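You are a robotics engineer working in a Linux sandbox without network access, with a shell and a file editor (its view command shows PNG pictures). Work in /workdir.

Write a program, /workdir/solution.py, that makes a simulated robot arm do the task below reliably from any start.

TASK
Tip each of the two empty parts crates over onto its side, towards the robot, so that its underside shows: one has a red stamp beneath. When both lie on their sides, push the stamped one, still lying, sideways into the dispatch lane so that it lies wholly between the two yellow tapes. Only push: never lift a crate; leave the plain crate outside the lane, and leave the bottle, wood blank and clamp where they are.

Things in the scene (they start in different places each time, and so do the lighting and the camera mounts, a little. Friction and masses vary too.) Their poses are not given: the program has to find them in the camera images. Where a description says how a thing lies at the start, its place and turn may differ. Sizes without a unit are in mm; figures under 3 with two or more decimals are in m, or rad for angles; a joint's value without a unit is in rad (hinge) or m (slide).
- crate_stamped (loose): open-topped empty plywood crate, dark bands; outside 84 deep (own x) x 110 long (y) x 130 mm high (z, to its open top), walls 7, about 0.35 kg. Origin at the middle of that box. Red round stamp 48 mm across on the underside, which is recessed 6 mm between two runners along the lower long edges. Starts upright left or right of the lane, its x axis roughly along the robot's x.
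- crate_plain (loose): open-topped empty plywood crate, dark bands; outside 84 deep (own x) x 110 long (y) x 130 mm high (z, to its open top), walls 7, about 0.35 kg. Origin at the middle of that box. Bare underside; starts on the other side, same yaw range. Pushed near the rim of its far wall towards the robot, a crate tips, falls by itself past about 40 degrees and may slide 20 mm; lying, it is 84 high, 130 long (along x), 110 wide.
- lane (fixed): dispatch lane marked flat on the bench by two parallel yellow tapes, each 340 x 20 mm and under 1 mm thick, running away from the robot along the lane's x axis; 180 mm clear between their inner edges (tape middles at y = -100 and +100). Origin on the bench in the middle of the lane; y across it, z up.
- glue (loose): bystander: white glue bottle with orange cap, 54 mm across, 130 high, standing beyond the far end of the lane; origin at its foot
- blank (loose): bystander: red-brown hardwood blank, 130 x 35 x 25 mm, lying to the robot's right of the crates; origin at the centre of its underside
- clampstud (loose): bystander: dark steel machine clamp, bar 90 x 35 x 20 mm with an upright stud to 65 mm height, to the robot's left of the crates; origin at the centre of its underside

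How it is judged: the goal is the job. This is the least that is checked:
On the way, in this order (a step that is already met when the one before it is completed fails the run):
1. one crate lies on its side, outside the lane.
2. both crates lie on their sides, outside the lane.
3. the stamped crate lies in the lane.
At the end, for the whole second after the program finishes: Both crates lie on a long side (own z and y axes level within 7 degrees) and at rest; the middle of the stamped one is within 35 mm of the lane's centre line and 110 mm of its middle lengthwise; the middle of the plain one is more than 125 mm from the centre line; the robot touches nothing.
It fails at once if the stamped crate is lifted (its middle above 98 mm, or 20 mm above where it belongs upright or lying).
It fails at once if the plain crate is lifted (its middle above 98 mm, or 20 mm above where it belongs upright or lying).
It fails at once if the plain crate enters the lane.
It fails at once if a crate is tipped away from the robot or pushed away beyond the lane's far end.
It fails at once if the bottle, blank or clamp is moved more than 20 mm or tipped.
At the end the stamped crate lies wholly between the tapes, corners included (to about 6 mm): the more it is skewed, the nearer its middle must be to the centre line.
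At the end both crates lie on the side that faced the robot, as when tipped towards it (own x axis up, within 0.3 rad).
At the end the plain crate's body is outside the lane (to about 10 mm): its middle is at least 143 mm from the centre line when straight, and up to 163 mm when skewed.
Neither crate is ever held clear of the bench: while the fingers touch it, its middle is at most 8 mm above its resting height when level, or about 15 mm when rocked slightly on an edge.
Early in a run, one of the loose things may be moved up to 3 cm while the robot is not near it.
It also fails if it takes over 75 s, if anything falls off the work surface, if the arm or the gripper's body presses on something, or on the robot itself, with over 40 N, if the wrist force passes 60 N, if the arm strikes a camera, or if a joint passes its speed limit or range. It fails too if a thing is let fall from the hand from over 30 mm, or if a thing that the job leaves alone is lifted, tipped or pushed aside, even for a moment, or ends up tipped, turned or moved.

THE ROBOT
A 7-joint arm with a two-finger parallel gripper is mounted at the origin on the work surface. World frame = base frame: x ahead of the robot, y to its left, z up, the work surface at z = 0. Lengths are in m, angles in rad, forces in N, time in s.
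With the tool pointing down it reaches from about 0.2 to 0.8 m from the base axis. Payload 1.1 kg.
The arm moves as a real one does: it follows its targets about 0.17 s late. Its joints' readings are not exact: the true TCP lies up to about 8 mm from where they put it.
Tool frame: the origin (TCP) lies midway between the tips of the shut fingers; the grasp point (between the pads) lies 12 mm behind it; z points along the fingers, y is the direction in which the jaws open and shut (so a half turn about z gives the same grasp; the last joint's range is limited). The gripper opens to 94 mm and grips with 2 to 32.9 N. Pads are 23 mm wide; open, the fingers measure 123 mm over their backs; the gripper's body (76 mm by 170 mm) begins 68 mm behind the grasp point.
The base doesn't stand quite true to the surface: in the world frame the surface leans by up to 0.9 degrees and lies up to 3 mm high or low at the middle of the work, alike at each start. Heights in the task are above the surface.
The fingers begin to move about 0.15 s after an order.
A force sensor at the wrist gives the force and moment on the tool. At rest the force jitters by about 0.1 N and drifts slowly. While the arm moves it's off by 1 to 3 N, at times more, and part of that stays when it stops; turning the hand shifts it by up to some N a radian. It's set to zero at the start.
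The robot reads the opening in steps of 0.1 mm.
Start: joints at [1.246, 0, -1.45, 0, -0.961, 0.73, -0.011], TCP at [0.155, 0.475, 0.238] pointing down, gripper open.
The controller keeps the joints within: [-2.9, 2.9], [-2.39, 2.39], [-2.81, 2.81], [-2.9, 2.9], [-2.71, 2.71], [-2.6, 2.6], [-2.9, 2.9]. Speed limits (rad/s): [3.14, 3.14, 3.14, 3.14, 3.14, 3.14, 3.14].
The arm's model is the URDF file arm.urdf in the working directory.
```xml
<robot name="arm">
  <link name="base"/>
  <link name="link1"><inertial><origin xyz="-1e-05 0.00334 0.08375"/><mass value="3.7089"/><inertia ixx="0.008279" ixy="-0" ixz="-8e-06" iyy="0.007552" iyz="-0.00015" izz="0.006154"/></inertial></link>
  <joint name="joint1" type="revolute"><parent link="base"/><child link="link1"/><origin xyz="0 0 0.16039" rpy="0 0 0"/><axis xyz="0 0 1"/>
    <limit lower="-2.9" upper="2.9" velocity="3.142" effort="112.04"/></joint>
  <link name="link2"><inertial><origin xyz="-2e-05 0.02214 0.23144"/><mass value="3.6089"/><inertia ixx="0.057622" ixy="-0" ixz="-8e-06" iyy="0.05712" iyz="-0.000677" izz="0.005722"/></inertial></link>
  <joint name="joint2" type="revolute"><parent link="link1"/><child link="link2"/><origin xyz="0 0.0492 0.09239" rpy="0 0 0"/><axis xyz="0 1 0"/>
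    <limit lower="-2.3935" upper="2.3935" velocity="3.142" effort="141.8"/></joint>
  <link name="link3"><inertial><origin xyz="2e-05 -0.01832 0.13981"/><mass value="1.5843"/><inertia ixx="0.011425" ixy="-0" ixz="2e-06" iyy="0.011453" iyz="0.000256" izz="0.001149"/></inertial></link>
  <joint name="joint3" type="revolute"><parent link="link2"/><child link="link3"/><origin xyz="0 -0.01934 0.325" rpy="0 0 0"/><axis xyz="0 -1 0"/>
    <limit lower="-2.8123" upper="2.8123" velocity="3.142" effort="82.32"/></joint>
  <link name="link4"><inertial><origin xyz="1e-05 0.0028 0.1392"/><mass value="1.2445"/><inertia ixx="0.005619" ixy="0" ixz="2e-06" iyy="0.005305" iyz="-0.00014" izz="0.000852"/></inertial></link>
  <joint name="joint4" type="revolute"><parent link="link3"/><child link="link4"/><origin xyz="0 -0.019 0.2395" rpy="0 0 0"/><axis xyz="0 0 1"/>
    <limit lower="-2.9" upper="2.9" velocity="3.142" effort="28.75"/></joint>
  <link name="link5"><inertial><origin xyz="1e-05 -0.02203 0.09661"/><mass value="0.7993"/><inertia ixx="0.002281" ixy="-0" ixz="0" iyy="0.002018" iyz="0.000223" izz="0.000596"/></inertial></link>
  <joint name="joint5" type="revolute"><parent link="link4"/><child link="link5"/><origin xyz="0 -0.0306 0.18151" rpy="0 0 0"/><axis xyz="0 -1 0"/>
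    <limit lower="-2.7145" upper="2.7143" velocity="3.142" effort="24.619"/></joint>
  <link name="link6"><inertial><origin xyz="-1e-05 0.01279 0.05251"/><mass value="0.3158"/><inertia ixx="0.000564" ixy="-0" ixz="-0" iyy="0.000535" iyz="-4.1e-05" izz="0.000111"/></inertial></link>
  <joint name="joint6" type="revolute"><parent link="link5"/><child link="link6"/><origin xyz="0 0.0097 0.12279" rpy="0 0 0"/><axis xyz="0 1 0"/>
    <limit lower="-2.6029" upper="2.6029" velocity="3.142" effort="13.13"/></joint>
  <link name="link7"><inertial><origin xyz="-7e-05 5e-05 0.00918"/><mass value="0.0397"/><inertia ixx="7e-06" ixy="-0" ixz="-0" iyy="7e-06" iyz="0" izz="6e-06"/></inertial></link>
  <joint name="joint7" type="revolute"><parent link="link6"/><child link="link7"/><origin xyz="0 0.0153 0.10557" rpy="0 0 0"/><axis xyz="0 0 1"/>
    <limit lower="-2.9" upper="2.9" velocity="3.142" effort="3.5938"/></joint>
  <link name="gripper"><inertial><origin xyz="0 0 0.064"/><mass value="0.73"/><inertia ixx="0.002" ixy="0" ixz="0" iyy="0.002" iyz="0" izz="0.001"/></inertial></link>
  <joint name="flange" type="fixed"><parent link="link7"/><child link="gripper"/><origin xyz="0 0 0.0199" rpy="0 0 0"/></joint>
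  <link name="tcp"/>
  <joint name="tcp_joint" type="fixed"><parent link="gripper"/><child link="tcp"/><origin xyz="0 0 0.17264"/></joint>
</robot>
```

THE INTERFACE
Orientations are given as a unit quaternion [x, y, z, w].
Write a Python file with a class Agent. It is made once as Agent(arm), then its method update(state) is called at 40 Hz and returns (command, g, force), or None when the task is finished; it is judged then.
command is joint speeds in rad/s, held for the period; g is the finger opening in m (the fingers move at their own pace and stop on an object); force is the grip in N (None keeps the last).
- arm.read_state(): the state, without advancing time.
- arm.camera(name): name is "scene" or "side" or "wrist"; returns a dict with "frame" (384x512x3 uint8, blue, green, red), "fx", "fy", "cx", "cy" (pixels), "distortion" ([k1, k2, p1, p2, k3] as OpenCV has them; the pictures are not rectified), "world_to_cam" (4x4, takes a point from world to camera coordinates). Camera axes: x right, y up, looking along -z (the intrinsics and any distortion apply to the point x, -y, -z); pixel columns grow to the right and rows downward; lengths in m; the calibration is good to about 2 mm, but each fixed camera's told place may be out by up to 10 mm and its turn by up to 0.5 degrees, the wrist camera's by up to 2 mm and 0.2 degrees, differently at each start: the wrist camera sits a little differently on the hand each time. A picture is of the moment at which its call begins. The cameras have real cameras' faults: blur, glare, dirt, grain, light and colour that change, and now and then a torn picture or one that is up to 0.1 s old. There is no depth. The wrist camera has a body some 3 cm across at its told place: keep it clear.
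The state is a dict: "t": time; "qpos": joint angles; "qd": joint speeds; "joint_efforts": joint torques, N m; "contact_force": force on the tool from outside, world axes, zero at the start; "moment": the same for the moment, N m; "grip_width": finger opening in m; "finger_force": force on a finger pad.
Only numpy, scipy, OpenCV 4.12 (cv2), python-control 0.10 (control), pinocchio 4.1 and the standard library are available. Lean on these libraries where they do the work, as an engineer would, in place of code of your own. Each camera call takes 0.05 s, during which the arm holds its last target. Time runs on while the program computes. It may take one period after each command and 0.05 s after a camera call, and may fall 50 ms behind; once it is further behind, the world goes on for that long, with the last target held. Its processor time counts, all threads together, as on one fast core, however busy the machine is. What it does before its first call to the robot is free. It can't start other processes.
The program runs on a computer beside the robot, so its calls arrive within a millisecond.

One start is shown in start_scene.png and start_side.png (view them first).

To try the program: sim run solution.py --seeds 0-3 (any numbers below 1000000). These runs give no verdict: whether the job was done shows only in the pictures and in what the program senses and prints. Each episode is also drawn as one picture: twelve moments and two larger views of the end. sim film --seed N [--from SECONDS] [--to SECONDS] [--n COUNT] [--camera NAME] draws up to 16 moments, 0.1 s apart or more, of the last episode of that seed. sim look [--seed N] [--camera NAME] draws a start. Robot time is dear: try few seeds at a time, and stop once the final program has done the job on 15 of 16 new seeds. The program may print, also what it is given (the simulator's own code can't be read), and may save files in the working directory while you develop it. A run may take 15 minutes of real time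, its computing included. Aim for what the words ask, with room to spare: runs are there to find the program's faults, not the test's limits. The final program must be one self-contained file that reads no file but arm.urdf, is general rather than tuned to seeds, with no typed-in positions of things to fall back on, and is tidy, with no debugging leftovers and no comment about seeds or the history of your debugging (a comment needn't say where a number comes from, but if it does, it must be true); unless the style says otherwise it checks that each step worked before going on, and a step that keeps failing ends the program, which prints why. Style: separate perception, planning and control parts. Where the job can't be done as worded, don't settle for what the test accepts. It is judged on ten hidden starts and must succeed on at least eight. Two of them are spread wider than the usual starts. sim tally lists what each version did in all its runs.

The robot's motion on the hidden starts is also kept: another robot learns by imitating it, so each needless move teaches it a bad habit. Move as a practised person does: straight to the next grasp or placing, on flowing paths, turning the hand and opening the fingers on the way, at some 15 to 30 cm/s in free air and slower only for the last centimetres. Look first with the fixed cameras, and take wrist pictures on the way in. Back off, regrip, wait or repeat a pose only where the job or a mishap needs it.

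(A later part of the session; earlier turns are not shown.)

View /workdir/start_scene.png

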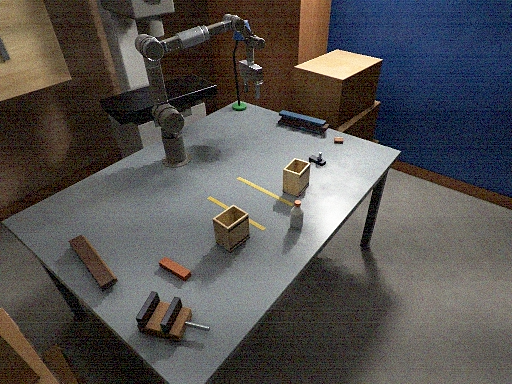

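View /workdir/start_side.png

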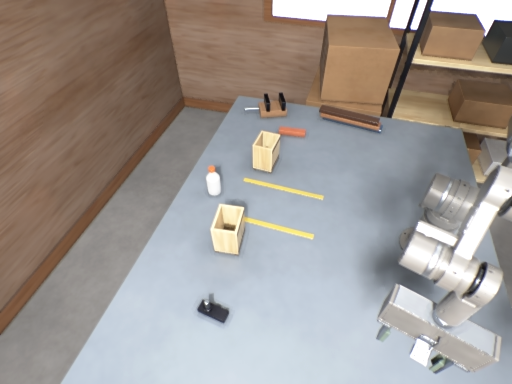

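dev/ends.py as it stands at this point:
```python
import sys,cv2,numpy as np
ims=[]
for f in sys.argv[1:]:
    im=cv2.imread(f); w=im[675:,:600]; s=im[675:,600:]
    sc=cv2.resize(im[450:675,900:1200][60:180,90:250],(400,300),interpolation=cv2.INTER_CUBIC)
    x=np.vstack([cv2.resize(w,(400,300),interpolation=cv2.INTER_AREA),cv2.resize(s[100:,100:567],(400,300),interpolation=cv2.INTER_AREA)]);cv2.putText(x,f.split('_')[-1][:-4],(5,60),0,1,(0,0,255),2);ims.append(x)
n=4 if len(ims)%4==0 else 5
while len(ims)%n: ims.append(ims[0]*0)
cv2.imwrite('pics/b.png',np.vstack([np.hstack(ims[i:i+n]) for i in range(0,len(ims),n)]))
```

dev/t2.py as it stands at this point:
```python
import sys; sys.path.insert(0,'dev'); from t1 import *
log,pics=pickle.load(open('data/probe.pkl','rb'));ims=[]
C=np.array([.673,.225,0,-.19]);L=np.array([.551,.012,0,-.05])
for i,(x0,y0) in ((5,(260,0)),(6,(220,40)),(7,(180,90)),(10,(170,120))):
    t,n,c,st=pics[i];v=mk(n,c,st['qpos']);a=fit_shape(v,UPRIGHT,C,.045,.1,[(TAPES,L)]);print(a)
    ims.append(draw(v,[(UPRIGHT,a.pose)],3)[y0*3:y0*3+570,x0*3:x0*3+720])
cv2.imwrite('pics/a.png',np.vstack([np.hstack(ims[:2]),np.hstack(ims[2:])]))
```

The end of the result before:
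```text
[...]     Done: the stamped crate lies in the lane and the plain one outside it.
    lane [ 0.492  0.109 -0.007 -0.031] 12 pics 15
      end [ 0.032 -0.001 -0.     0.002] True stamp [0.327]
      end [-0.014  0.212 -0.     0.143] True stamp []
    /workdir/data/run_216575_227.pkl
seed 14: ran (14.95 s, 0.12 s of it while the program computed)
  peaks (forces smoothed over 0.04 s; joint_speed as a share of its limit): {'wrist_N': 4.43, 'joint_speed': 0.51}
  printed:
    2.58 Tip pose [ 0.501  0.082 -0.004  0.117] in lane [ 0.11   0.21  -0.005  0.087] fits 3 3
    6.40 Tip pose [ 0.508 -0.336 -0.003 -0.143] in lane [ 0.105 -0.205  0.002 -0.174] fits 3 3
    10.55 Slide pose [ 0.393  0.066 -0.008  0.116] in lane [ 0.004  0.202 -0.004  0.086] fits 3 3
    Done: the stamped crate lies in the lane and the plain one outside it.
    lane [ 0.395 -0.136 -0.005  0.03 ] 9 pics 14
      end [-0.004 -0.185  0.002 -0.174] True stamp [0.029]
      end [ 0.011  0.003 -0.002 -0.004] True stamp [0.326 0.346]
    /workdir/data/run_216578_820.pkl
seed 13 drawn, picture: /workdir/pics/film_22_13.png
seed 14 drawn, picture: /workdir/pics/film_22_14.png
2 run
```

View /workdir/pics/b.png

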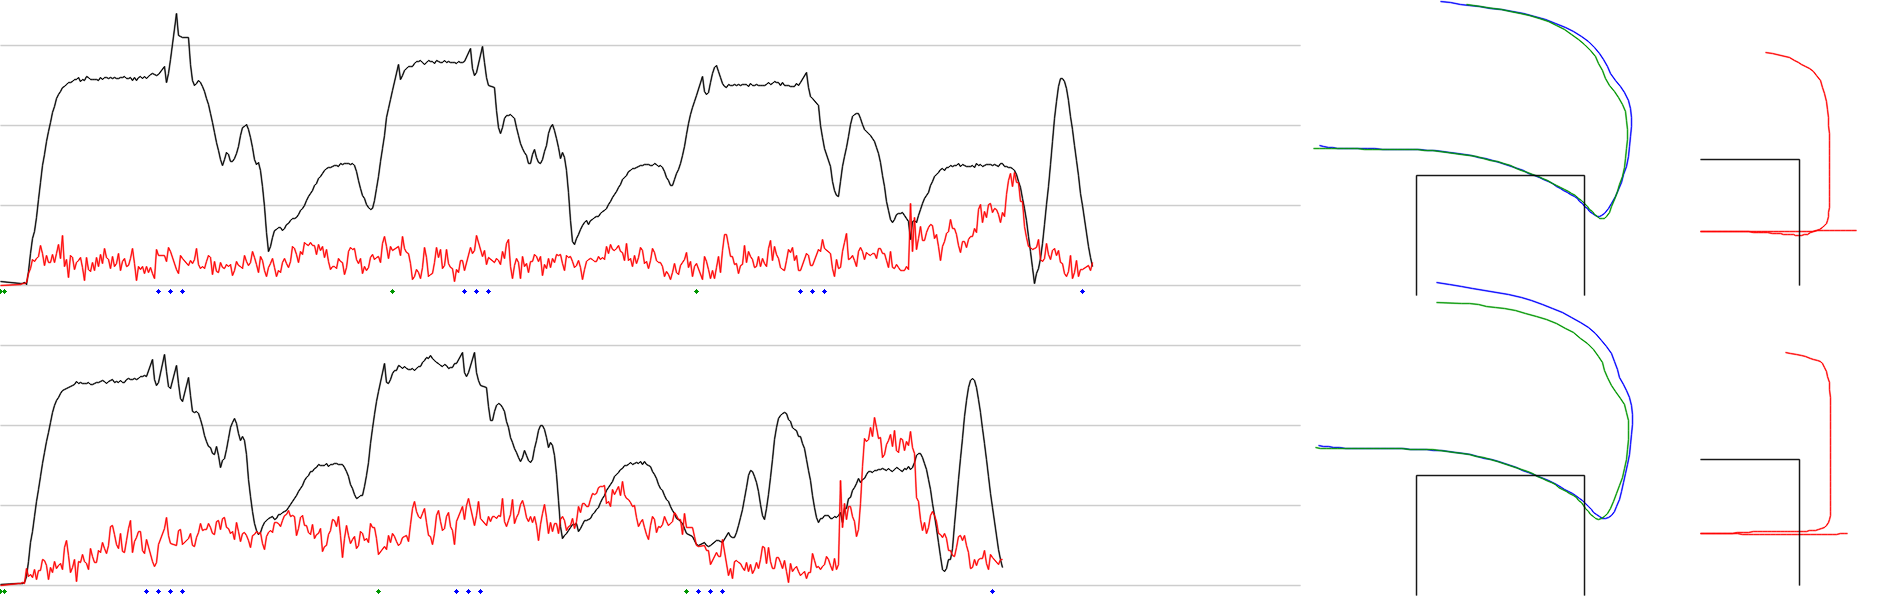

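```bash
cd /workdir; awk 'length>120' solution.py; sim run solution.py --seeds 100-103 | grep -v printed; sim run solution.py --seeds 104-107 | grep -v printed
```

```text
seed 100: ran (15.19 s, 0.14 s of it while the program computed)
  peaks (forces smoothed over 0.04 s; joint_speed as a share of its limit): {'wrist_N': 5.6, 'joint_speed': 0.47}
    Done: the stamped crate lies in the lane and the plain one outside it.
seed 101: ran (14.32 s, 0.12 s of it while the program computed)
  peaks (forces smoothed over 0.04 s; joint_speed as a share of its limit): {'wrist_N': 2.43, 'joint_speed': 0.67}
    Done: the stamped crate lies in the lane and the plain one outside it.
seed 102: ran (14.48 s, 0.16 s of it while the program computed)
  peaks (forces smoothed over 0.04 s; joint_speed as a share of its limit): {'wrist_N': 2.15, 'joint_speed': 0.66}
    Done: the stamped crate lies in the lane and the plain one outside it.
seed 103: ran (15.92 s, 0.07 s of it while the program computed)
  peaks (forces smoothed over 0.04 s; joint_speed as a share of its limit): {'wrist_N': 3.43, 'joint_speed': 0.62}
    Done: the stamped crate lies in the lane and the plain one outside it.
seed 100 drawn, picture: /workdir/pics/film_26_100.png
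seed 101 drawn, picture: /workdir/pics/film_26_101.png
seed 102 drawn, picture: /workdir/pics/film_26_102.png
seed 103 drawn, picture: /workdir/pics/film_26_103.png
4 run
seed 104: ran (15.45 s, 0.12 s of it while the program computed)
  peaks (forces smoothed over 0.04 s; joint_speed as a share of its limit): {'wrist_N': 4.91, 'joint_speed': 0.46}
    Done: the stamped crate lies in the lane and the plain one outside it.
seed 105: ran (14.06 s, 0.16 s of it while the program computed)
  peaks (forces smoothed over 0.04 s; joint_speed as a share of its limit): {'wrist_N': 1.96, 'joint_speed': 0.67}
    Done: the stamped crate lies in the lane and the plain one outside it.
seed 106: ran (15.15 s, 0.07 s of it while the program computed)
  peaks (forces smoothed over 0.04 s; joint_speed as a share of its limit): {'wrist_N': 3.54, 'joint_speed': 0.49}
    Done: the stamped crate lies in the lane and the plain one outside it.
seed 107: ran (14.26 s, 0.08 s of it while the program computed)
  peaks (forces smoothed over 0.04 s; joint_speed as a share of its limit): {'wrist_N': 2.32, 'joint_speed': 0.64}
    Done: the stamped crate lies in the lane and the plain one outside it.
seed 104 drawn, picture: /workdir/pics/film_30_104.png
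seed 105 drawn, picture: /workdir/pics/film_30_105.png
seed 106 drawn, picture: /workdir/pics/film_30_106.png
seed 107 drawn, picture: /workdir/pics/film_30_107.png
4 run
```

```bash
cd /workdir; sim film --seed 100 --from 0 --to 15.1 --n 2 --camera scene; python3 -c "
import cv2,glob;print([(f,cv2.imread(f).shape) for f in glob.glob('pics/part*100*')])"; python3 dev/ends.py pics/film_26_* pics/film_30_*
```

View /workdir/pics/b.png

```text
picture: /workdir/pics/part_1_100.png
[('pics/part_1_100.png', (450, 1200, 3))]
```

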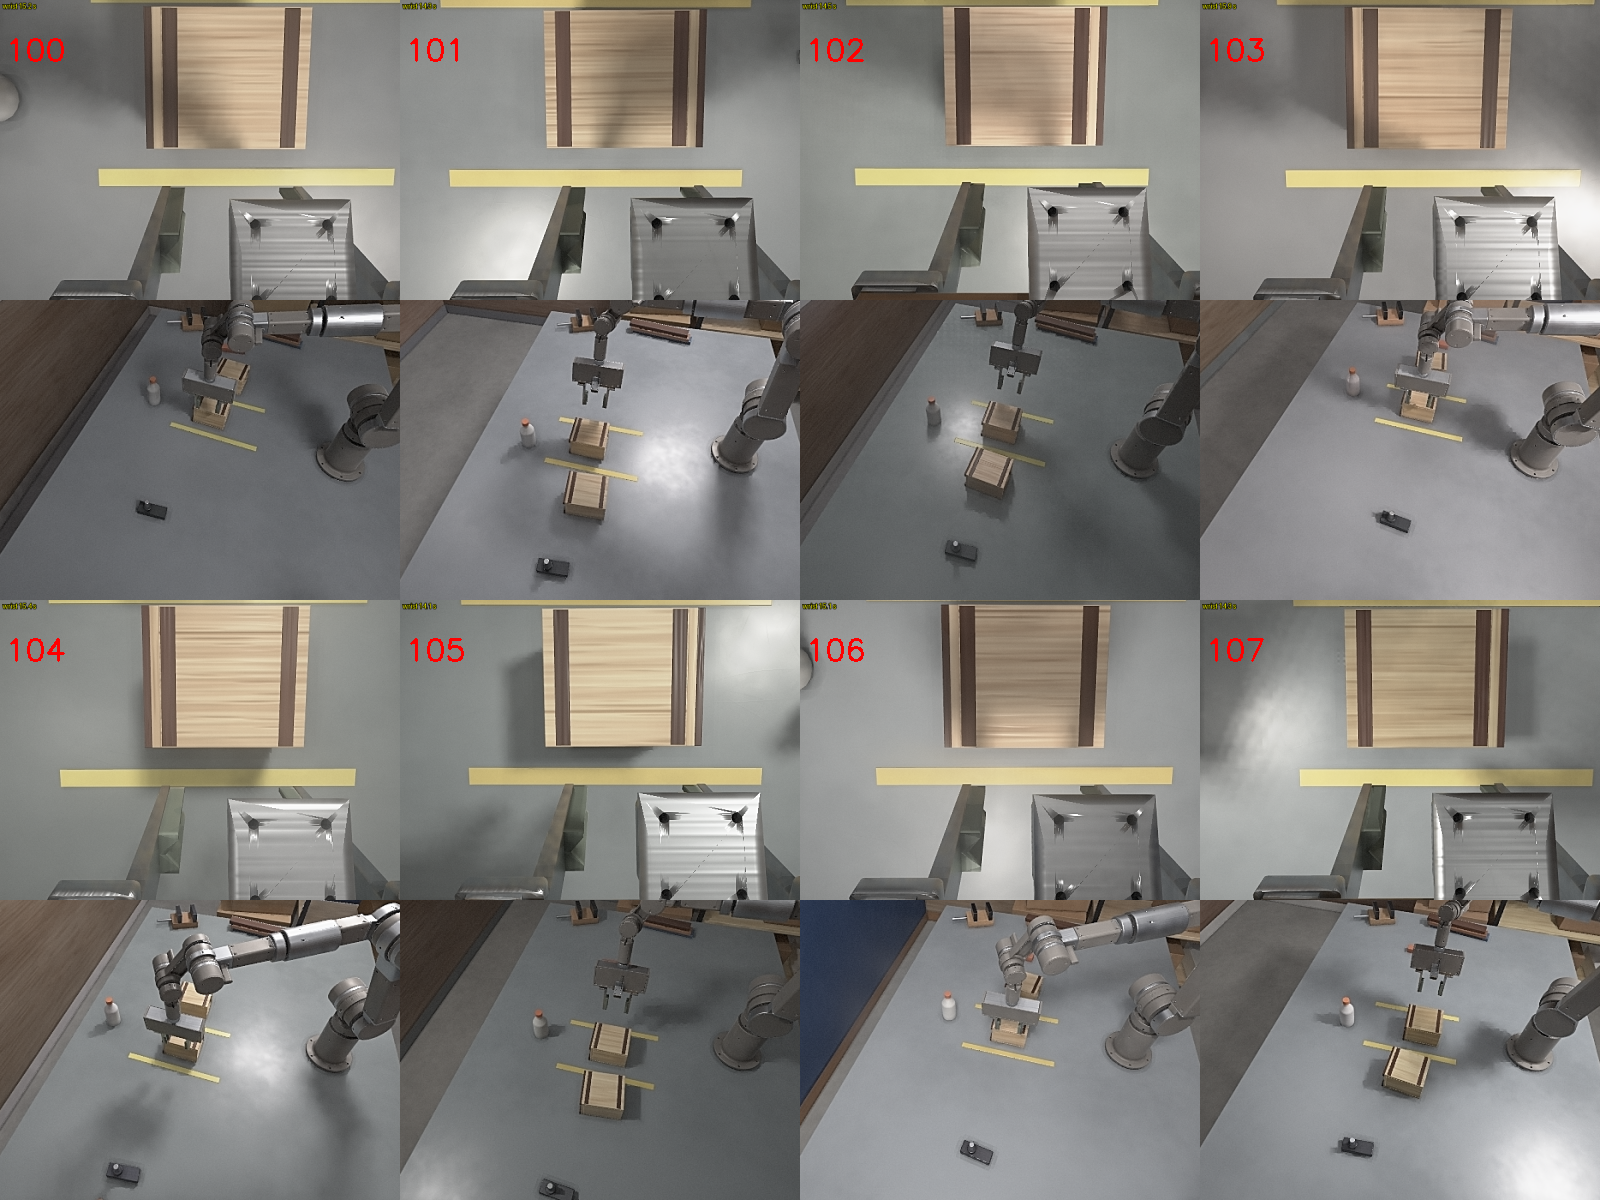

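```bash
cd /workdir; (sim run solution.py --seeds 108-111; sim run solution.py --seeds 112-115) | tee dev/last.txt | grep -v -e printed -e drawn
python3 dev/ends.py $(grep drawn dev/last.txt | awk '{print $NF}')
cat > dev/se.py <<'E'
import subprocess,cv2,numpy as np
ims=[]
for s in range(100,116):
    f=subprocess.run(f'sim film --seed {s} --from 0 --to 30 --n 2 --camera scene',shell=True,capture_output=True,text=True).stdout.split()[-1]
    im=cv2.imread(f);a,b=im[:,:600],im[:,600:]
    mix=b.copy();ga,gb=[cv2.cvtColor(x,cv2.COLOR_BGR2GRAY) for x in(a,b)];ov=np.dstack([ga,ga,gb])
    x=np.hstack([cv2.resize(b[150:310,220:420],None,fx=1.5,fy=1.5,interpolation=cv2.INTER_CUBIC),ov[120:360,190:430][:, :200] if 0 else cv2.resize(ov[110:370,180:440],(200,240))]);cv2.putText(x,str(s),(4,20),0,.7,(0,255,255),2);ims.append(x)
cv2.imwrite('pics/a.png',np.vstack([np.hstack(ims[i:i+4]) for i in range(0,16,4)]))
E
python3 dev/se.py
```

View /workdir/pics/b.png

View /workdir/pics/a.png

```text
seed 108: ran (14.42 s, 0.1 s of it while the program computed)
  peaks (forces smoothed over 0.04 s; joint_speed as a share of its limit): {'wrist_N': 2.46, 'joint_speed': 0.64}
    Done: the stamped crate lies in the lane and the plain one outside it.
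seed 109: ran (14.87 s, 0.09 s of it while the program computed)
  peaks (forces smoothed over 0.04 s; joint_speed as a share of its limit): {'wrist_N': 5.35, 'joint_speed': 0.48}
    Done: the stamped crate lies in the lane and the plain one outside it.
seed 110: ran (15.32 s, 0.1 s of it while the program computed)
  peaks (forces smoothed over 0.04 s; joint_speed as a share of its limit): {'wrist_N': 6.92, 'joint_speed': 0.44}
    Done: the stamped crate lies in the lane and the plain one outside it.
seed 111: ran (14.82 s, 0.17 s of it while the program computed)
  peaks (forces smoothed over 0.04 s; joint_speed as a share of its limit): {'wrist_N': 3.9, 'joint_speed': 0.51}
    Done: the stamped crate lies in the lane and the plain one outside it.
4 run
seed 112: ran (15.32 s, 0.07 s of it while the program computed)
  peaks (forces smoothed over 0.04 s; joint_speed as a share of its limit): {'wrist_N': 3.7, 'joint_speed': 0.51}
    Done: the stamped crate lies in the lane and the plain one outside it.
seed 113: ran (13.92 s, 0.1 s of it while the program computed)
  peaks (forces smoothed over 0.04 s; joint_speed as a share of its limit): {'wrist_N': 2.1, 'joint_speed': 0.69}
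    Done: the stamped crate lies in the lane and the plain one outside it.
seed 114: ran (15.32 s, 0.09 s of it while the program computed)
  peaks (forces smoothed over 0.04 s; joint_speed as a share of its limit): {'wrist_N': 3.09, 'joint_speed': 0.42}
    Done: the stamped crate lies in the lane and the plain one outside it.
seed 115: ran (14.47 s, 0.12 s of it while the program computed)
  peaks (forces smoothed over 0.04 s; joint_speed as a share of its limit): {'wrist_N': 1.73, 'joint_speed': 0.65}
    Done: the stamped crate lies in the lane and the plain one outside it.
4 run
```

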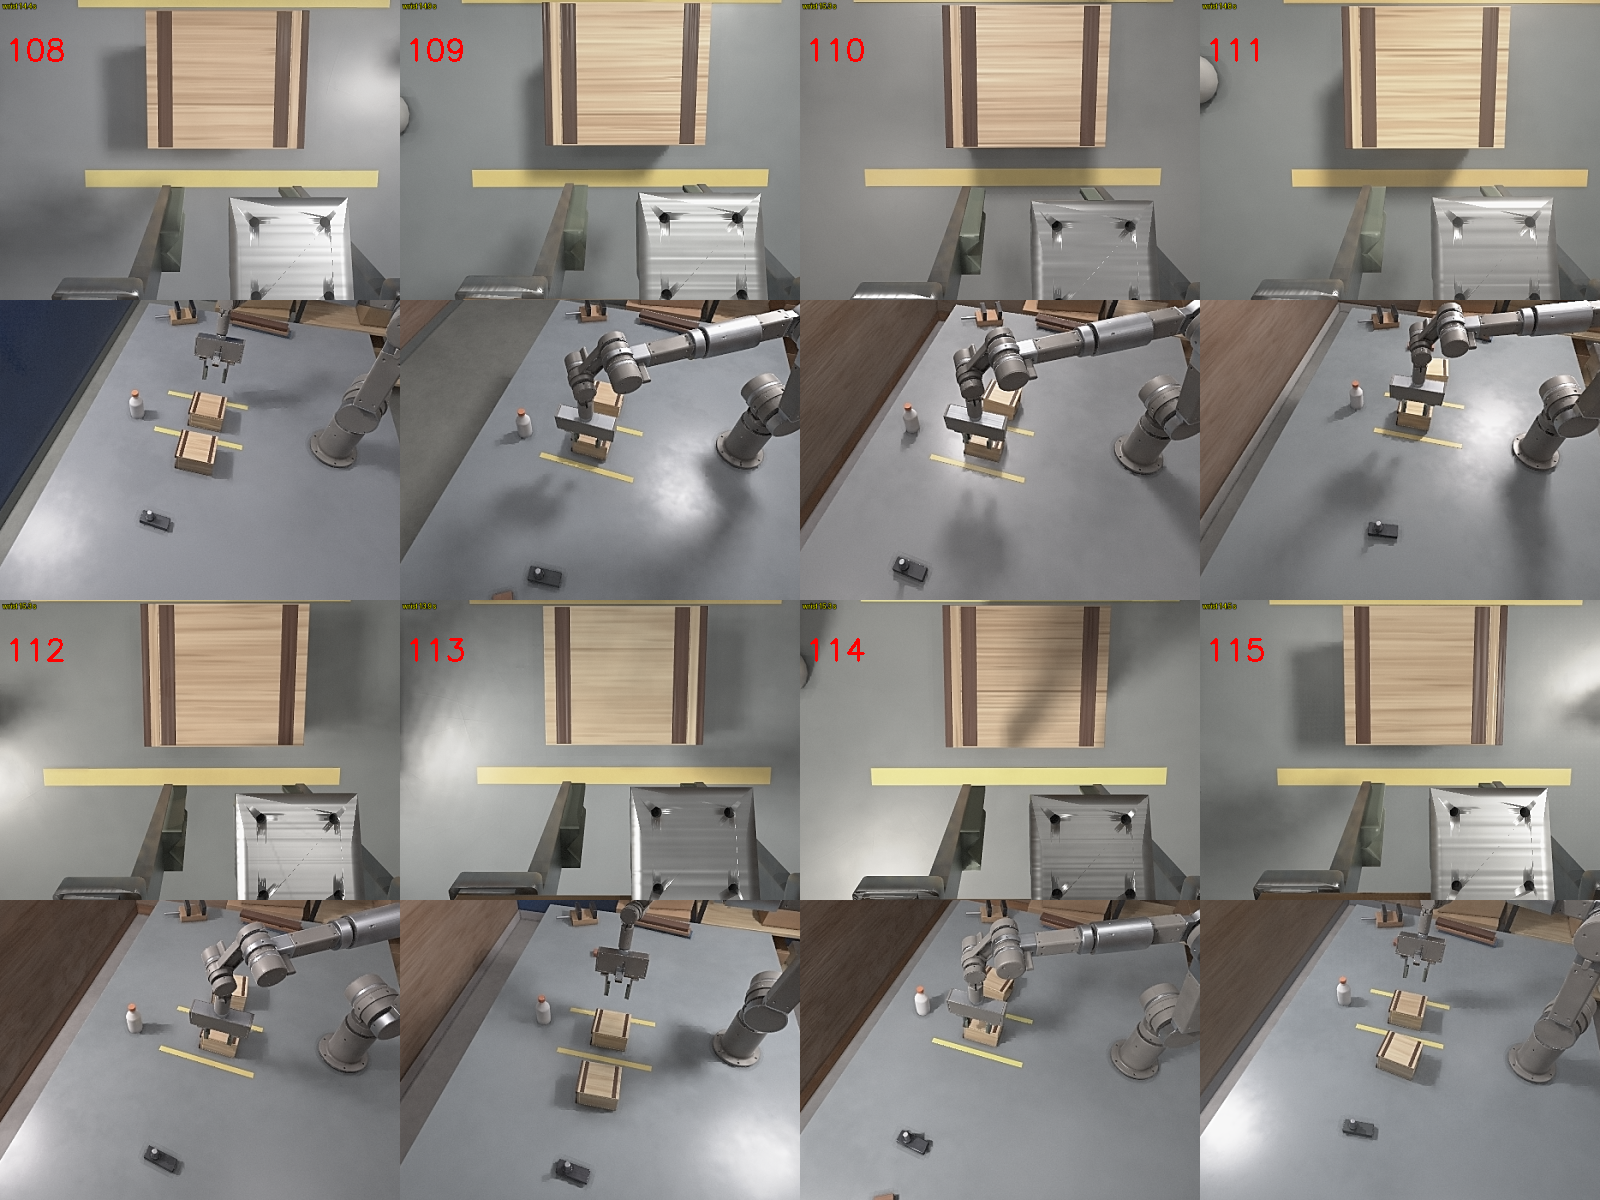

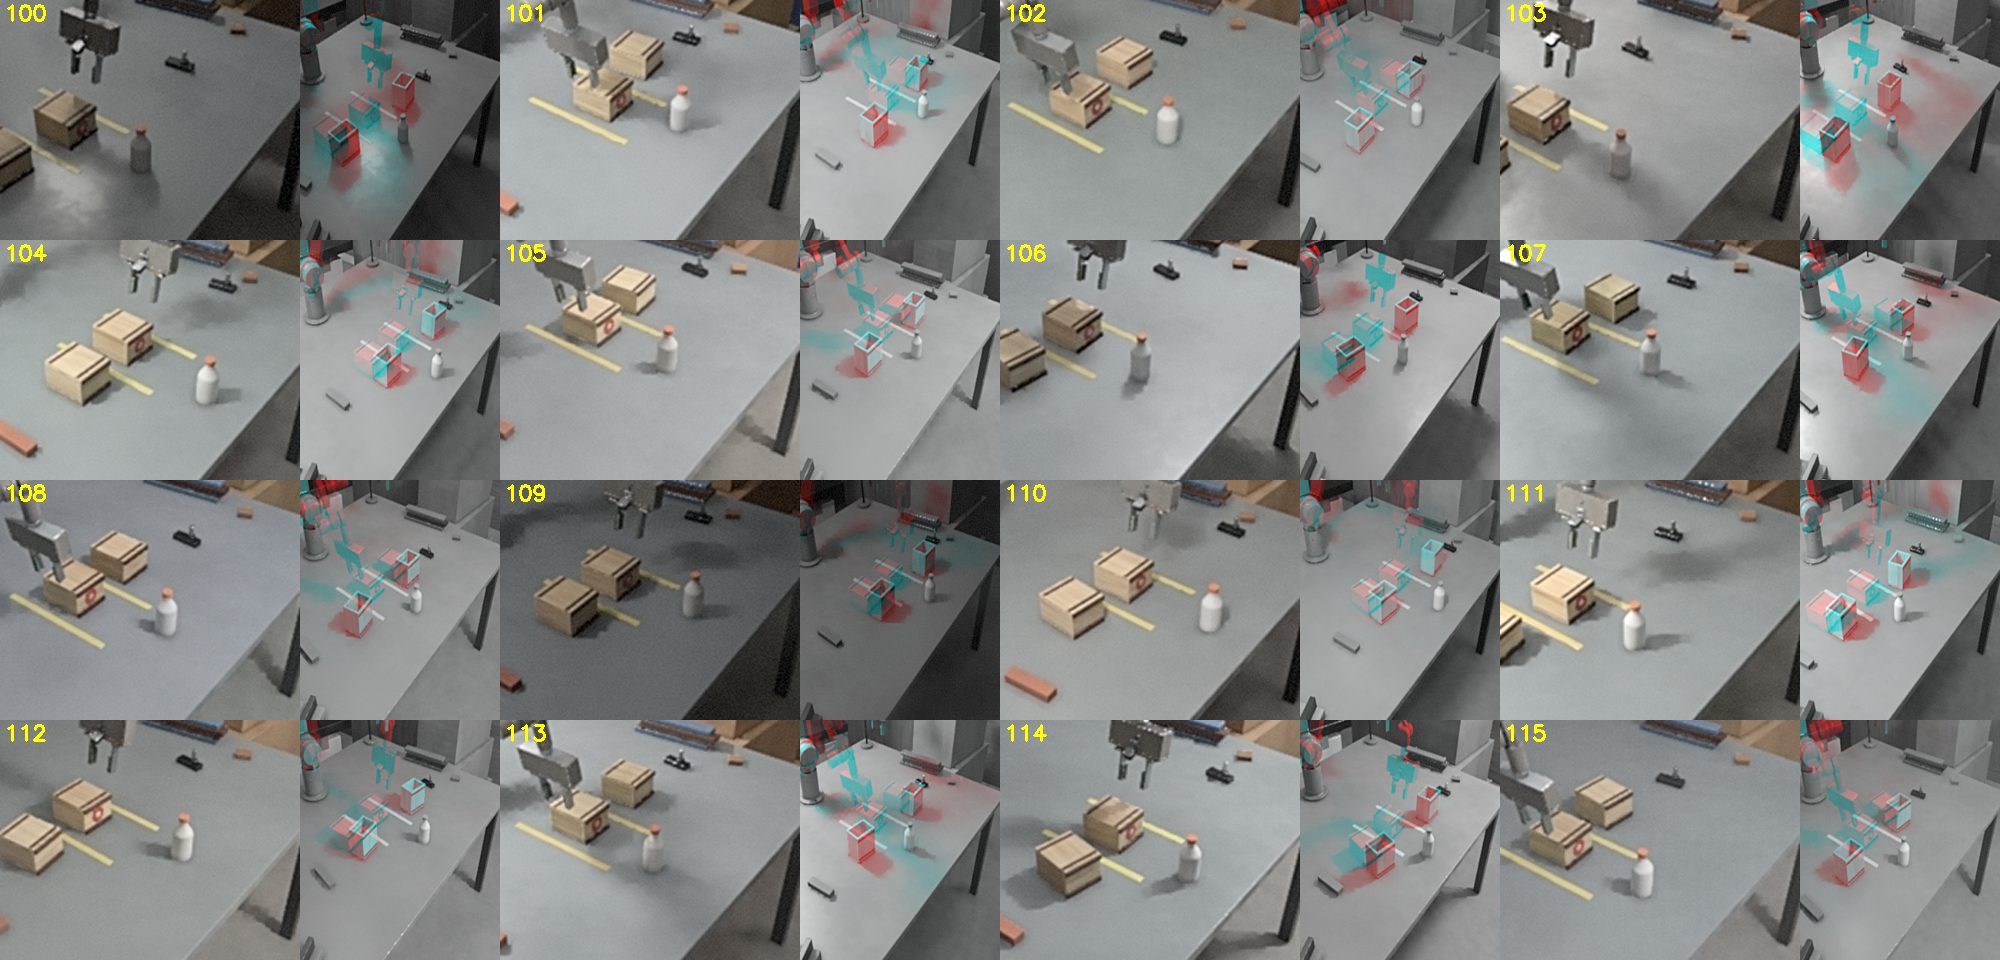

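```bash
cd /workdir; sed -n 296,600p solution.py; grep -n -i -E "seed|debug|pickle|open\(" solution.py; sim tally | tail -25
```

```text
    return Fit(pose, spread, seen, support, supported and seen > least_seen and max(spread[:2]) < 0.01)


def fit_shape(view, shape, guess, reach, turn, clutter):
    """Fit a shape's outline to a picture, ignoring where it borders on the clutter."""
    free = view.free_of(clutter, 0.006)
    fits = []
    for pose in search(view, shape, guess, reach, turn, free):
        fits.append(refine(view, shape, pose, free))
        if fits[-1].good and fits[-1].support > 0.8:
            break
    return max(fits, key=lambda fit: (fit.good, fit.support))


def find_crates(views):
    """Poses of the two upright crates: where all cameras see plywood well above the bench."""
    grid = bench_grid()
    solid = np.mean([np.prod([view.sample(view.warm, view.project(grid + [0, 0, z])) for view in views], axis=0)
                     for z in CRATE_HEIGHT * np.array([0.15, 0.5, 0.85])], axis=0)
    solid = cv2.blur(solid, (round(CRATE_DEPTH / MAP_STEP), round(CRATE_LENGTH / MAP_STEP)))
    crates = []
    for _ in range(4):
        spot = grid.reshape(-1, 3)[solid.argmax()]
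        solid[np.linalg.norm(grid - spot, axis=2) < 1.3 * CRATE_LENGTH] = 0
        fits = [fit_shape(view, UPRIGHT, np.r_[spot, 0], 0.03, 0.5, []) for view in views]
        poses = [fit.pose for fit in fits if fit.seen > 0.5 and fit.support > 0.55]
        if poses:
            crates.append(np.mean(poses, axis=0))
        if len(crates) == 2:
            break
    return crates


def find_lane(views, crates):
    """The lane's pose as each camera sees it, from a pair of stripes between the crates."""
    grid = bench_grid()
    clutter = [(UPRIGHT, pose) for pose in crates]
    stripes = np.mean([view.sample((view.warm - 0.2) * view.clear * view.free_of(clutter, 0.01), view.project(grid))
                       for view in views], axis=0)
    between = np.linalg.norm(grid - np.mean(crates, axis=0)[:3], axis=2) < 0.75 * TAPE_LENGTH
    half = round(0.65 * TAPE_LENGTH / MAP_STEP)
    best_score, guess = -np.inf, None
    for yaw in np.arange(-0.5, 0.51, 0.05):
        pattern = np.zeros((2 * half + 1, 2 * half + 1), np.float32)
        for corners in STRIPES:
            cells = place(np.array([0, 0, 0, yaw]), corners)[:, :2] / MAP_STEP + half
            cv2.fillConvexPoly(pattern, cv2.convexHull(np.round(cells).astype(np.int32)), 1)
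        scores = cv2.filter2D(stripes, -1, pattern / pattern.sum(), borderType=cv2.BORDER_CONSTANT)
        scores[~between] = -1
        if scores.max() > best_score:
            best_score, guess = scores.max(), np.r_[grid.reshape(-1, 3)[scores.argmax()], yaw]
    fits = {view.name: fit_shape(view, TAPES, guess, 0.025, 0, clutter) for view in views}
    return {name: fit.pose for name, fit in fits.items() if fit.good}


def stamp_contrast(view, pose):
    """How much redder in hue the middle of a lying crate's underside is than its margins.

    None if the underside is hidden, or seen too nearly edge-on to rule a stamp out.
    """
    centre = np.array([CRATE_HEIGHT / 2 - RUNNER_HEIGHT, 0, CRATE_DEPTH / 2])
    sight = relative(pose, np.r_[view.eye, 0])[:3] - centre
    angles = np.linspace(0, 2 * np.pi, 16, endpoint=False)
    circle = STAMP_RADIUS * np.column_stack([np.zeros_like(angles), np.cos(angles), np.sin(angles)])
    middle = np.vstack([0.45 * circle, 0.7 * circle])
    margins = np.array(list(product([0], [-0.046, -0.04, 0.04, 0.046], np.linspace(-0.02, 0.02, 5))))
    patches = [view.project(place(pose, centre + points)) for points in (middle, margins)]
    facing = sight[0] / np.linalg.norm(sight)
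    if facing < 0.22 or view.sample(view.clear, np.vstack(patches)).mean() < 0.9:
        return None
    blue, green, red = np.array([view.sample(view.colour, patch).mean(axis=0) for patch in patches]).T
    hues = (red - green) / (np.abs(red - blue) + 0.03 * (blue + green + red) + 1)
    contrast = float(hues[0] - hues[1])
    return contrast if contrast > STAMP_CONTRAST or facing > 0.33 else None


def consensus(fits, floor):
    """Weighted median of several fits, which ignores the odd late or torn picture."""
    poses = np.array([fit.pose for fit in fits])
    weights = 1 / (np.array([fit.spread for fit in fits]) ** 2 + floor ** 2)
    result = []
    for values, weight in zip(poses.T, weights.T):
        order = values.argsort()
        ranks = np.cumsum(weight[order]) - weight[order] / 2
        result.append(np.interp(weight.sum() / 2, ranks, values[order]))
    return np.array(result)


@dataclass(eq=False)
class Crate:
    pose: np.ndarray
    expected: Fit                  # where it was first seen, or the last push should have left it
    lying: bool = False
    confirmed: bool = True         # seen since it was last pushed
    still_from: float = 0.0        # when it can be expected to have come to rest
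    stood_at: np.ndarray = None    # its upright pose, while it is not known to have fallen
    far_fits: list = field(default_factory=list)
    near_fits: list = field(default_factory=list)
    stamp_readings: list = field(default_factory=list)
    far_looks: int = 0             # fixed-camera pictures taken since it was last pushed
    peeked: bool = False           # the wrist camera has been turned on its underside

    @property
    def shape(self):
        return LYING if self.lying else UPRIGHT

    @property
    def lying_pose(self):
        """Where it lies, or will lie once tipped."""
        fall = 0 if self.lying else (CRATE_DEPTH + CRATE_HEIGHT) / 2
        return compose(self.pose, np.array([-fall, 0, 0, 0]))

    @property
    def agreeing_fits(self):
        """How many wrist pictures bear out the pose."""
        return sum(np.linalg.norm(fit.pose[:3] - self.pose[:3]) < 0.006 for fit in self.near_fits)

    @property
    def stamp(self):
        return max(self.stamp_readings, default=None)

    def accept(self, fit, near):
        """Take in a sighting. One from afar counts only if the forecast or another sighting agrees."""
        def agrees(other):
            return np.linalg.norm(other.pose[:2] - fit.pose[:2]) < AGREEMENT

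        trusted = near or any(map(agrees, [self.expected] + self.far_fits + self.near_fits))
        (self.near_fits if near else self.far_fits).append(fit)
        if trusted:
            rough = list(filter(agrees, [self.expected] + self.far_fits[-2:]))
            self.pose = consensus(rough + self.near_fits[-5:], NEAR_SPREAD)
            self.confirmed, self.stood_at = True, None
        return trusted

    def expect(self, pose, lying, still_from):
        """Note what a push should have done to the crate, to be checked by the cameras."""
        self.stood_at = self.pose if lying and not self.lying else None
        self.pose, self.lying, self.still_from, self.confirmed = pose, lying, still_from, False
        self.expected, self.far_fits, self.near_fits, self.far_looks = Fit(pose, PUSH_SPREAD), [], [], 0


class World:
    """What is known of the crates and the lane.

    Poses are kept as the wrist camera sees them, since that is where the hand will find them.
    The fixed cameras measure from the lane, which takes out their mounting errors.
    """

    def __init__(self, crates, lane_by_camera):
        self.crates = [Crate(pose, Fit(pose, FAR_SPREAD)) for pose in crates]
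        self.lane_by_camera = lane_by_camera
        self.lane = np.mean(list(lane_by_camera.values()), axis=0)
        self.lane_fits = [Fit(self.lane, FAR_SPREAD)]

    @classmethod
    def survey(cls, views):
        """The world as the fixed cameras show it at the start, or None if something is missing."""
        crates = find_crates(views)
        lanes = find_lane(views, crates) if len(crates) == 2 else {}
        if lanes and np.prod([relative(next(iter(lanes.values())), pose)[1] for pose in crates]) < 0:
            return cls(crates, lanes)
        return None

    def observe(self, view, now):
        if view.on_hand or view.name not in self.lane_by_camera:
            self._observe_lane(view)
        for crate in self.crates:
            if now >= crate.still_from:
                self._observe_crate(view, crate)

    def _observe_lane(self, view):
        fit = fit_shape(view, TAPES, self.lane, 0.025, 0, [(crate.shape, crate.pose) for crate in self.crates])
        if not view.on_hand:
            if fit.good:
                self.lane_by_camera[view.name] = fit.pose
        elif fit.seen > 0.08 and fit.support > 0.8:
            self.lane_fits.append(fit)
            self.lane = consensus(self.lane_fits, NEAR_SPREAD)

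    def _observe_crate(self, view, crate):
        if view.on_hand and not view.shows(crate.pose[:3] + crate.shape.top[0].mean(axis=0)):
            return
        crate.far_looks += not view.on_hand
        lane = self.lane_by_camera.get(view.name, self.lane)

        def fit_near(shape, pose):
            guess = pose if view.on_hand else compose(lane, relative(self.lane, pose) * [1, 1, 0, 1])
            return fit_shape(view, shape, guess, 0.05, 0.2, [(TAPES, lane)])

        def for_the_hand(fit):
            return fit if view.on_hand else Fit(compose(self.lane, relative(lane, fit.pose)), FAR_SPREAD)

        fit = fit_near(crate.shape, crate.pose)
        if crate.stood_at is not None and not view.on_hand:
            standing = fit_near(UPRIGHT, compose(crate.stood_at, np.array([-0.02, 0, 0, 0])))
            if standing.good and standing.support > fit.support - 0.03:
                if fit.seen > 0.5 and standing.support > fit.support + 0.03:
                    crate.expect(for_the_hand(standing).pose, False, crate.still_from)
                return
        if fit.good and crate.accept(for_the_hand(fit), view.on_hand) and crate.lying:
            reading = stamp_contrast(view, fit.pose)
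            if reading is not None:
                crate.stamp_readings.append(reading)

    def stamped(self):
        """The crate that is most likely stamped, and whether that is certain.

        It is once its stamp has been seen, or else the other's underside twice seen bare.
        With nothing to go by, the crate tipped last is named, since the hand is already there.
        """
        unread = 0.9 * STAMP_CONTRAST
        plain, stamped = sorted(self.crates, key=lambda crate: (unread if crate.stamp is None else crate.stamp,
                                                                crate.still_from))
        if stamped.stamp is None:
            return stamped, len(plain.stamp_readings) >= 2 and plain.stamp < STAMP_CONTRAST / 2
        return stamped, stamped.stamp > max(STAMP_CONTRAST, 2 * (plain.stamp or 0))

    def side_of(self, crate):
        return np.sign(relative(self.lane, crate.pose)[1])

    def extent_across(self, crate):
        """Nearest and farthest that the crate, lying, reaches out from the lane's centre line."""
        corners = self.side_of(crate) * place(relative(self.lane, crate.lying_pose), FOOTPRINT)[:, 1]
        return corners.min(), np.abs(corners).max()


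# ---------------------------------------------------------------- planning

FREE_SPEED, DESCENT_SPEED, TOUCH_SPEED, STROKE_SPEED = 0.28, 0.18, 0.06, 0.15
STANDOFF = 0.020          # between fingers and crate while the hand comes down
TIP_HEIGHT = CRATE_HEIGHT - 0.016
TIP_ANGLE = np.radians(52)
VIEW_HEIGHT = 0.215       # the wrist camera sees a whole upright crate from here
CLEAR_HEIGHT = 0.155      # above everything on the bench
UPRIGHT_REACH = 0.79      # with the hand pointing straight down
FALL_TIME = 0.5           # after a tip, until the crate lies still
WITHDRAW_TIME = 0.75      # after a slide, until the wrist camera sees the whole crate
PUSH_HEIGHT = 0.035
PUSH_CURVATURE = 2.5      # rad/m that two fingers can steer a crate by
INSIDE_LIMIT = LANE_HALF_WIDTH - 0.008   # farthest from the centre line for a corner in the lane
OUTSIDE_LIMIT = LANE_HALF_WIDTH + 0.004  # nearest to it for a corner outside


@dataclass
class Plan:
    """The control points of a route: rows of (x, y, z, heading, tilt, speed)."""
    approach: list    # through free air, up to where the hand commits itself
    stroke: list      # down to the crate and through the push
    departure: list
    end_speed: float = 0.0


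def waypoint(frame, along, across, height, speed, heading=0.0, tilt=0.0):
    return np.r_[compose(frame, np.array([along, across, height, heading])), tilt, speed]


def lead_in(start, point, distance):
    """A point short of the given one, so that the hand has done its turning as it arrives."""
    back = np.r_[start[:2] - point[:2], np.zeros(4)]
    return point + back * min(0.4, distance / max(np.linalg.norm(back), 1e-6))


# Every step can plan its route, say whether it may start, and conclude what it has done to its
# crate. It wants some agreeing wrist pictures first, and names the cameras that check it, in order.

@dataclass(frozen=True)
class Tip:
    """Push the far wall just under the rim, along the arc that it takes round the near foot."""
    crate: Crate
    name = "tip a crate"
    tries = 3
    fits_wanted = 2
    checked_by = ("scene", "side", "wrist")

    def plan(self, world, start):
        pose, wall = self.crate.pose, CRATE_DEPTH / 2 + FINGER_HALF_WIDTH
        over = waypoint(pose, 0.0, 0, VIEW_HEIGHT, FREE_SPEED)
        approach = [lead_in(start, over, 0.10), over,
                    waypoint(pose, wall + STANDOFF, 0, VIEW_HEIGHT - 0.015, DESCENT_SPEED)]
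        stroke = [waypoint(pose, wall + STANDOFF + 0.003, 0, CRATE_HEIGHT + 0.02, DESCENT_SPEED),
                  waypoint(pose, wall + STANDOFF, 0, TIP_HEIGHT + 0.002, DESCENT_SPEED),
                  waypoint(pose, wall + 0.008, 0, TIP_HEIGHT - 0.005, TOUCH_SPEED)]
        height = 0.0
        for angle in np.linspace(0, TIP_ANGLE, 8):
            along = wall - CRATE_DEPTH * (1 - np.cos(angle)) - TIP_HEIGHT * np.sin(angle)
            height = max(height, CRATE_DEPTH * np.sin(angle) + TIP_HEIGHT * np.cos(angle))
            stroke.append(waypoint(pose, along, 0, height, np.interp(angle, [0.05, 0.35], [TOUCH_SPEED, STROKE_SPEED])))
        for point in approach + stroke:  # at the edge of its reach the hand leans outwards
            point[4] = np.clip((np.linalg.norm(stroke[0][:2]) - UPRIGHT_REACH) / 0.25, 0, 0.45)
        return Plan(approach, stroke, [], STROKE_SPEED)

    def may_start(self, world):
        return bool(self.crate.far_fits or self.crate.near_fits)

    def conclude(self, world, now):
        self.crate.expect(self.crate.lying_pose, True, now + FALL_TIME)


@dataclass(frozen=True)
class Slide:
    """Push a crate sideways to the lane's centre line, or clear of the tape, straightening it on the way."""
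    crate: Crate
    inwards: bool
    name = "slide a crate into place"
    tries = 3
version 1, dev/cap.py: 4 runs, on seeds 0-3; peak wrist force 0 N, highest fall 0 mm, largest shift of a thing to be left alone 0 mm
version 2, dev/probe.py: 1 runs, on seeds 2; peak wrist force 1 N, highest fall 0 mm, largest shift of a thing to be left alone 0 mm
version 3, dev/logrun.py: 12 runs, on seeds 0-5,10-14; peak wrist force 7 N, highest fall 10 mm, largest shift of a thing to be left alone 0 mm
version 4, dev/fa.py: 2 runs, on seeds 6,8; peak wrist force 6 N, highest fall 9 mm, largest shift of a thing to be left alone 0 mm
version 5, dev/fb.py: 1 runs, on seeds 5; peak wrist force 6 N, highest fall 10 mm, largest shift of a thing to be left alone 0 mm
version 6, dev/fc.py: 1 runs, on seeds 7; peak wrist force 31 N, highest fall 8 mm, largest shift of a thing to be left alone 0 mm
version 7, dev/fb.py: 1 runs, on seeds 9; peak wrist force 7 N, highest fall 7 mm, largest shift of a thing to be left alone 0 mm
version 8, solution.py as it stands: 16 runs, on seeds 100-115; peak wrist force 7 N, highest fall 10 mm, largest shift of a thing to be left alone 0 mm
```

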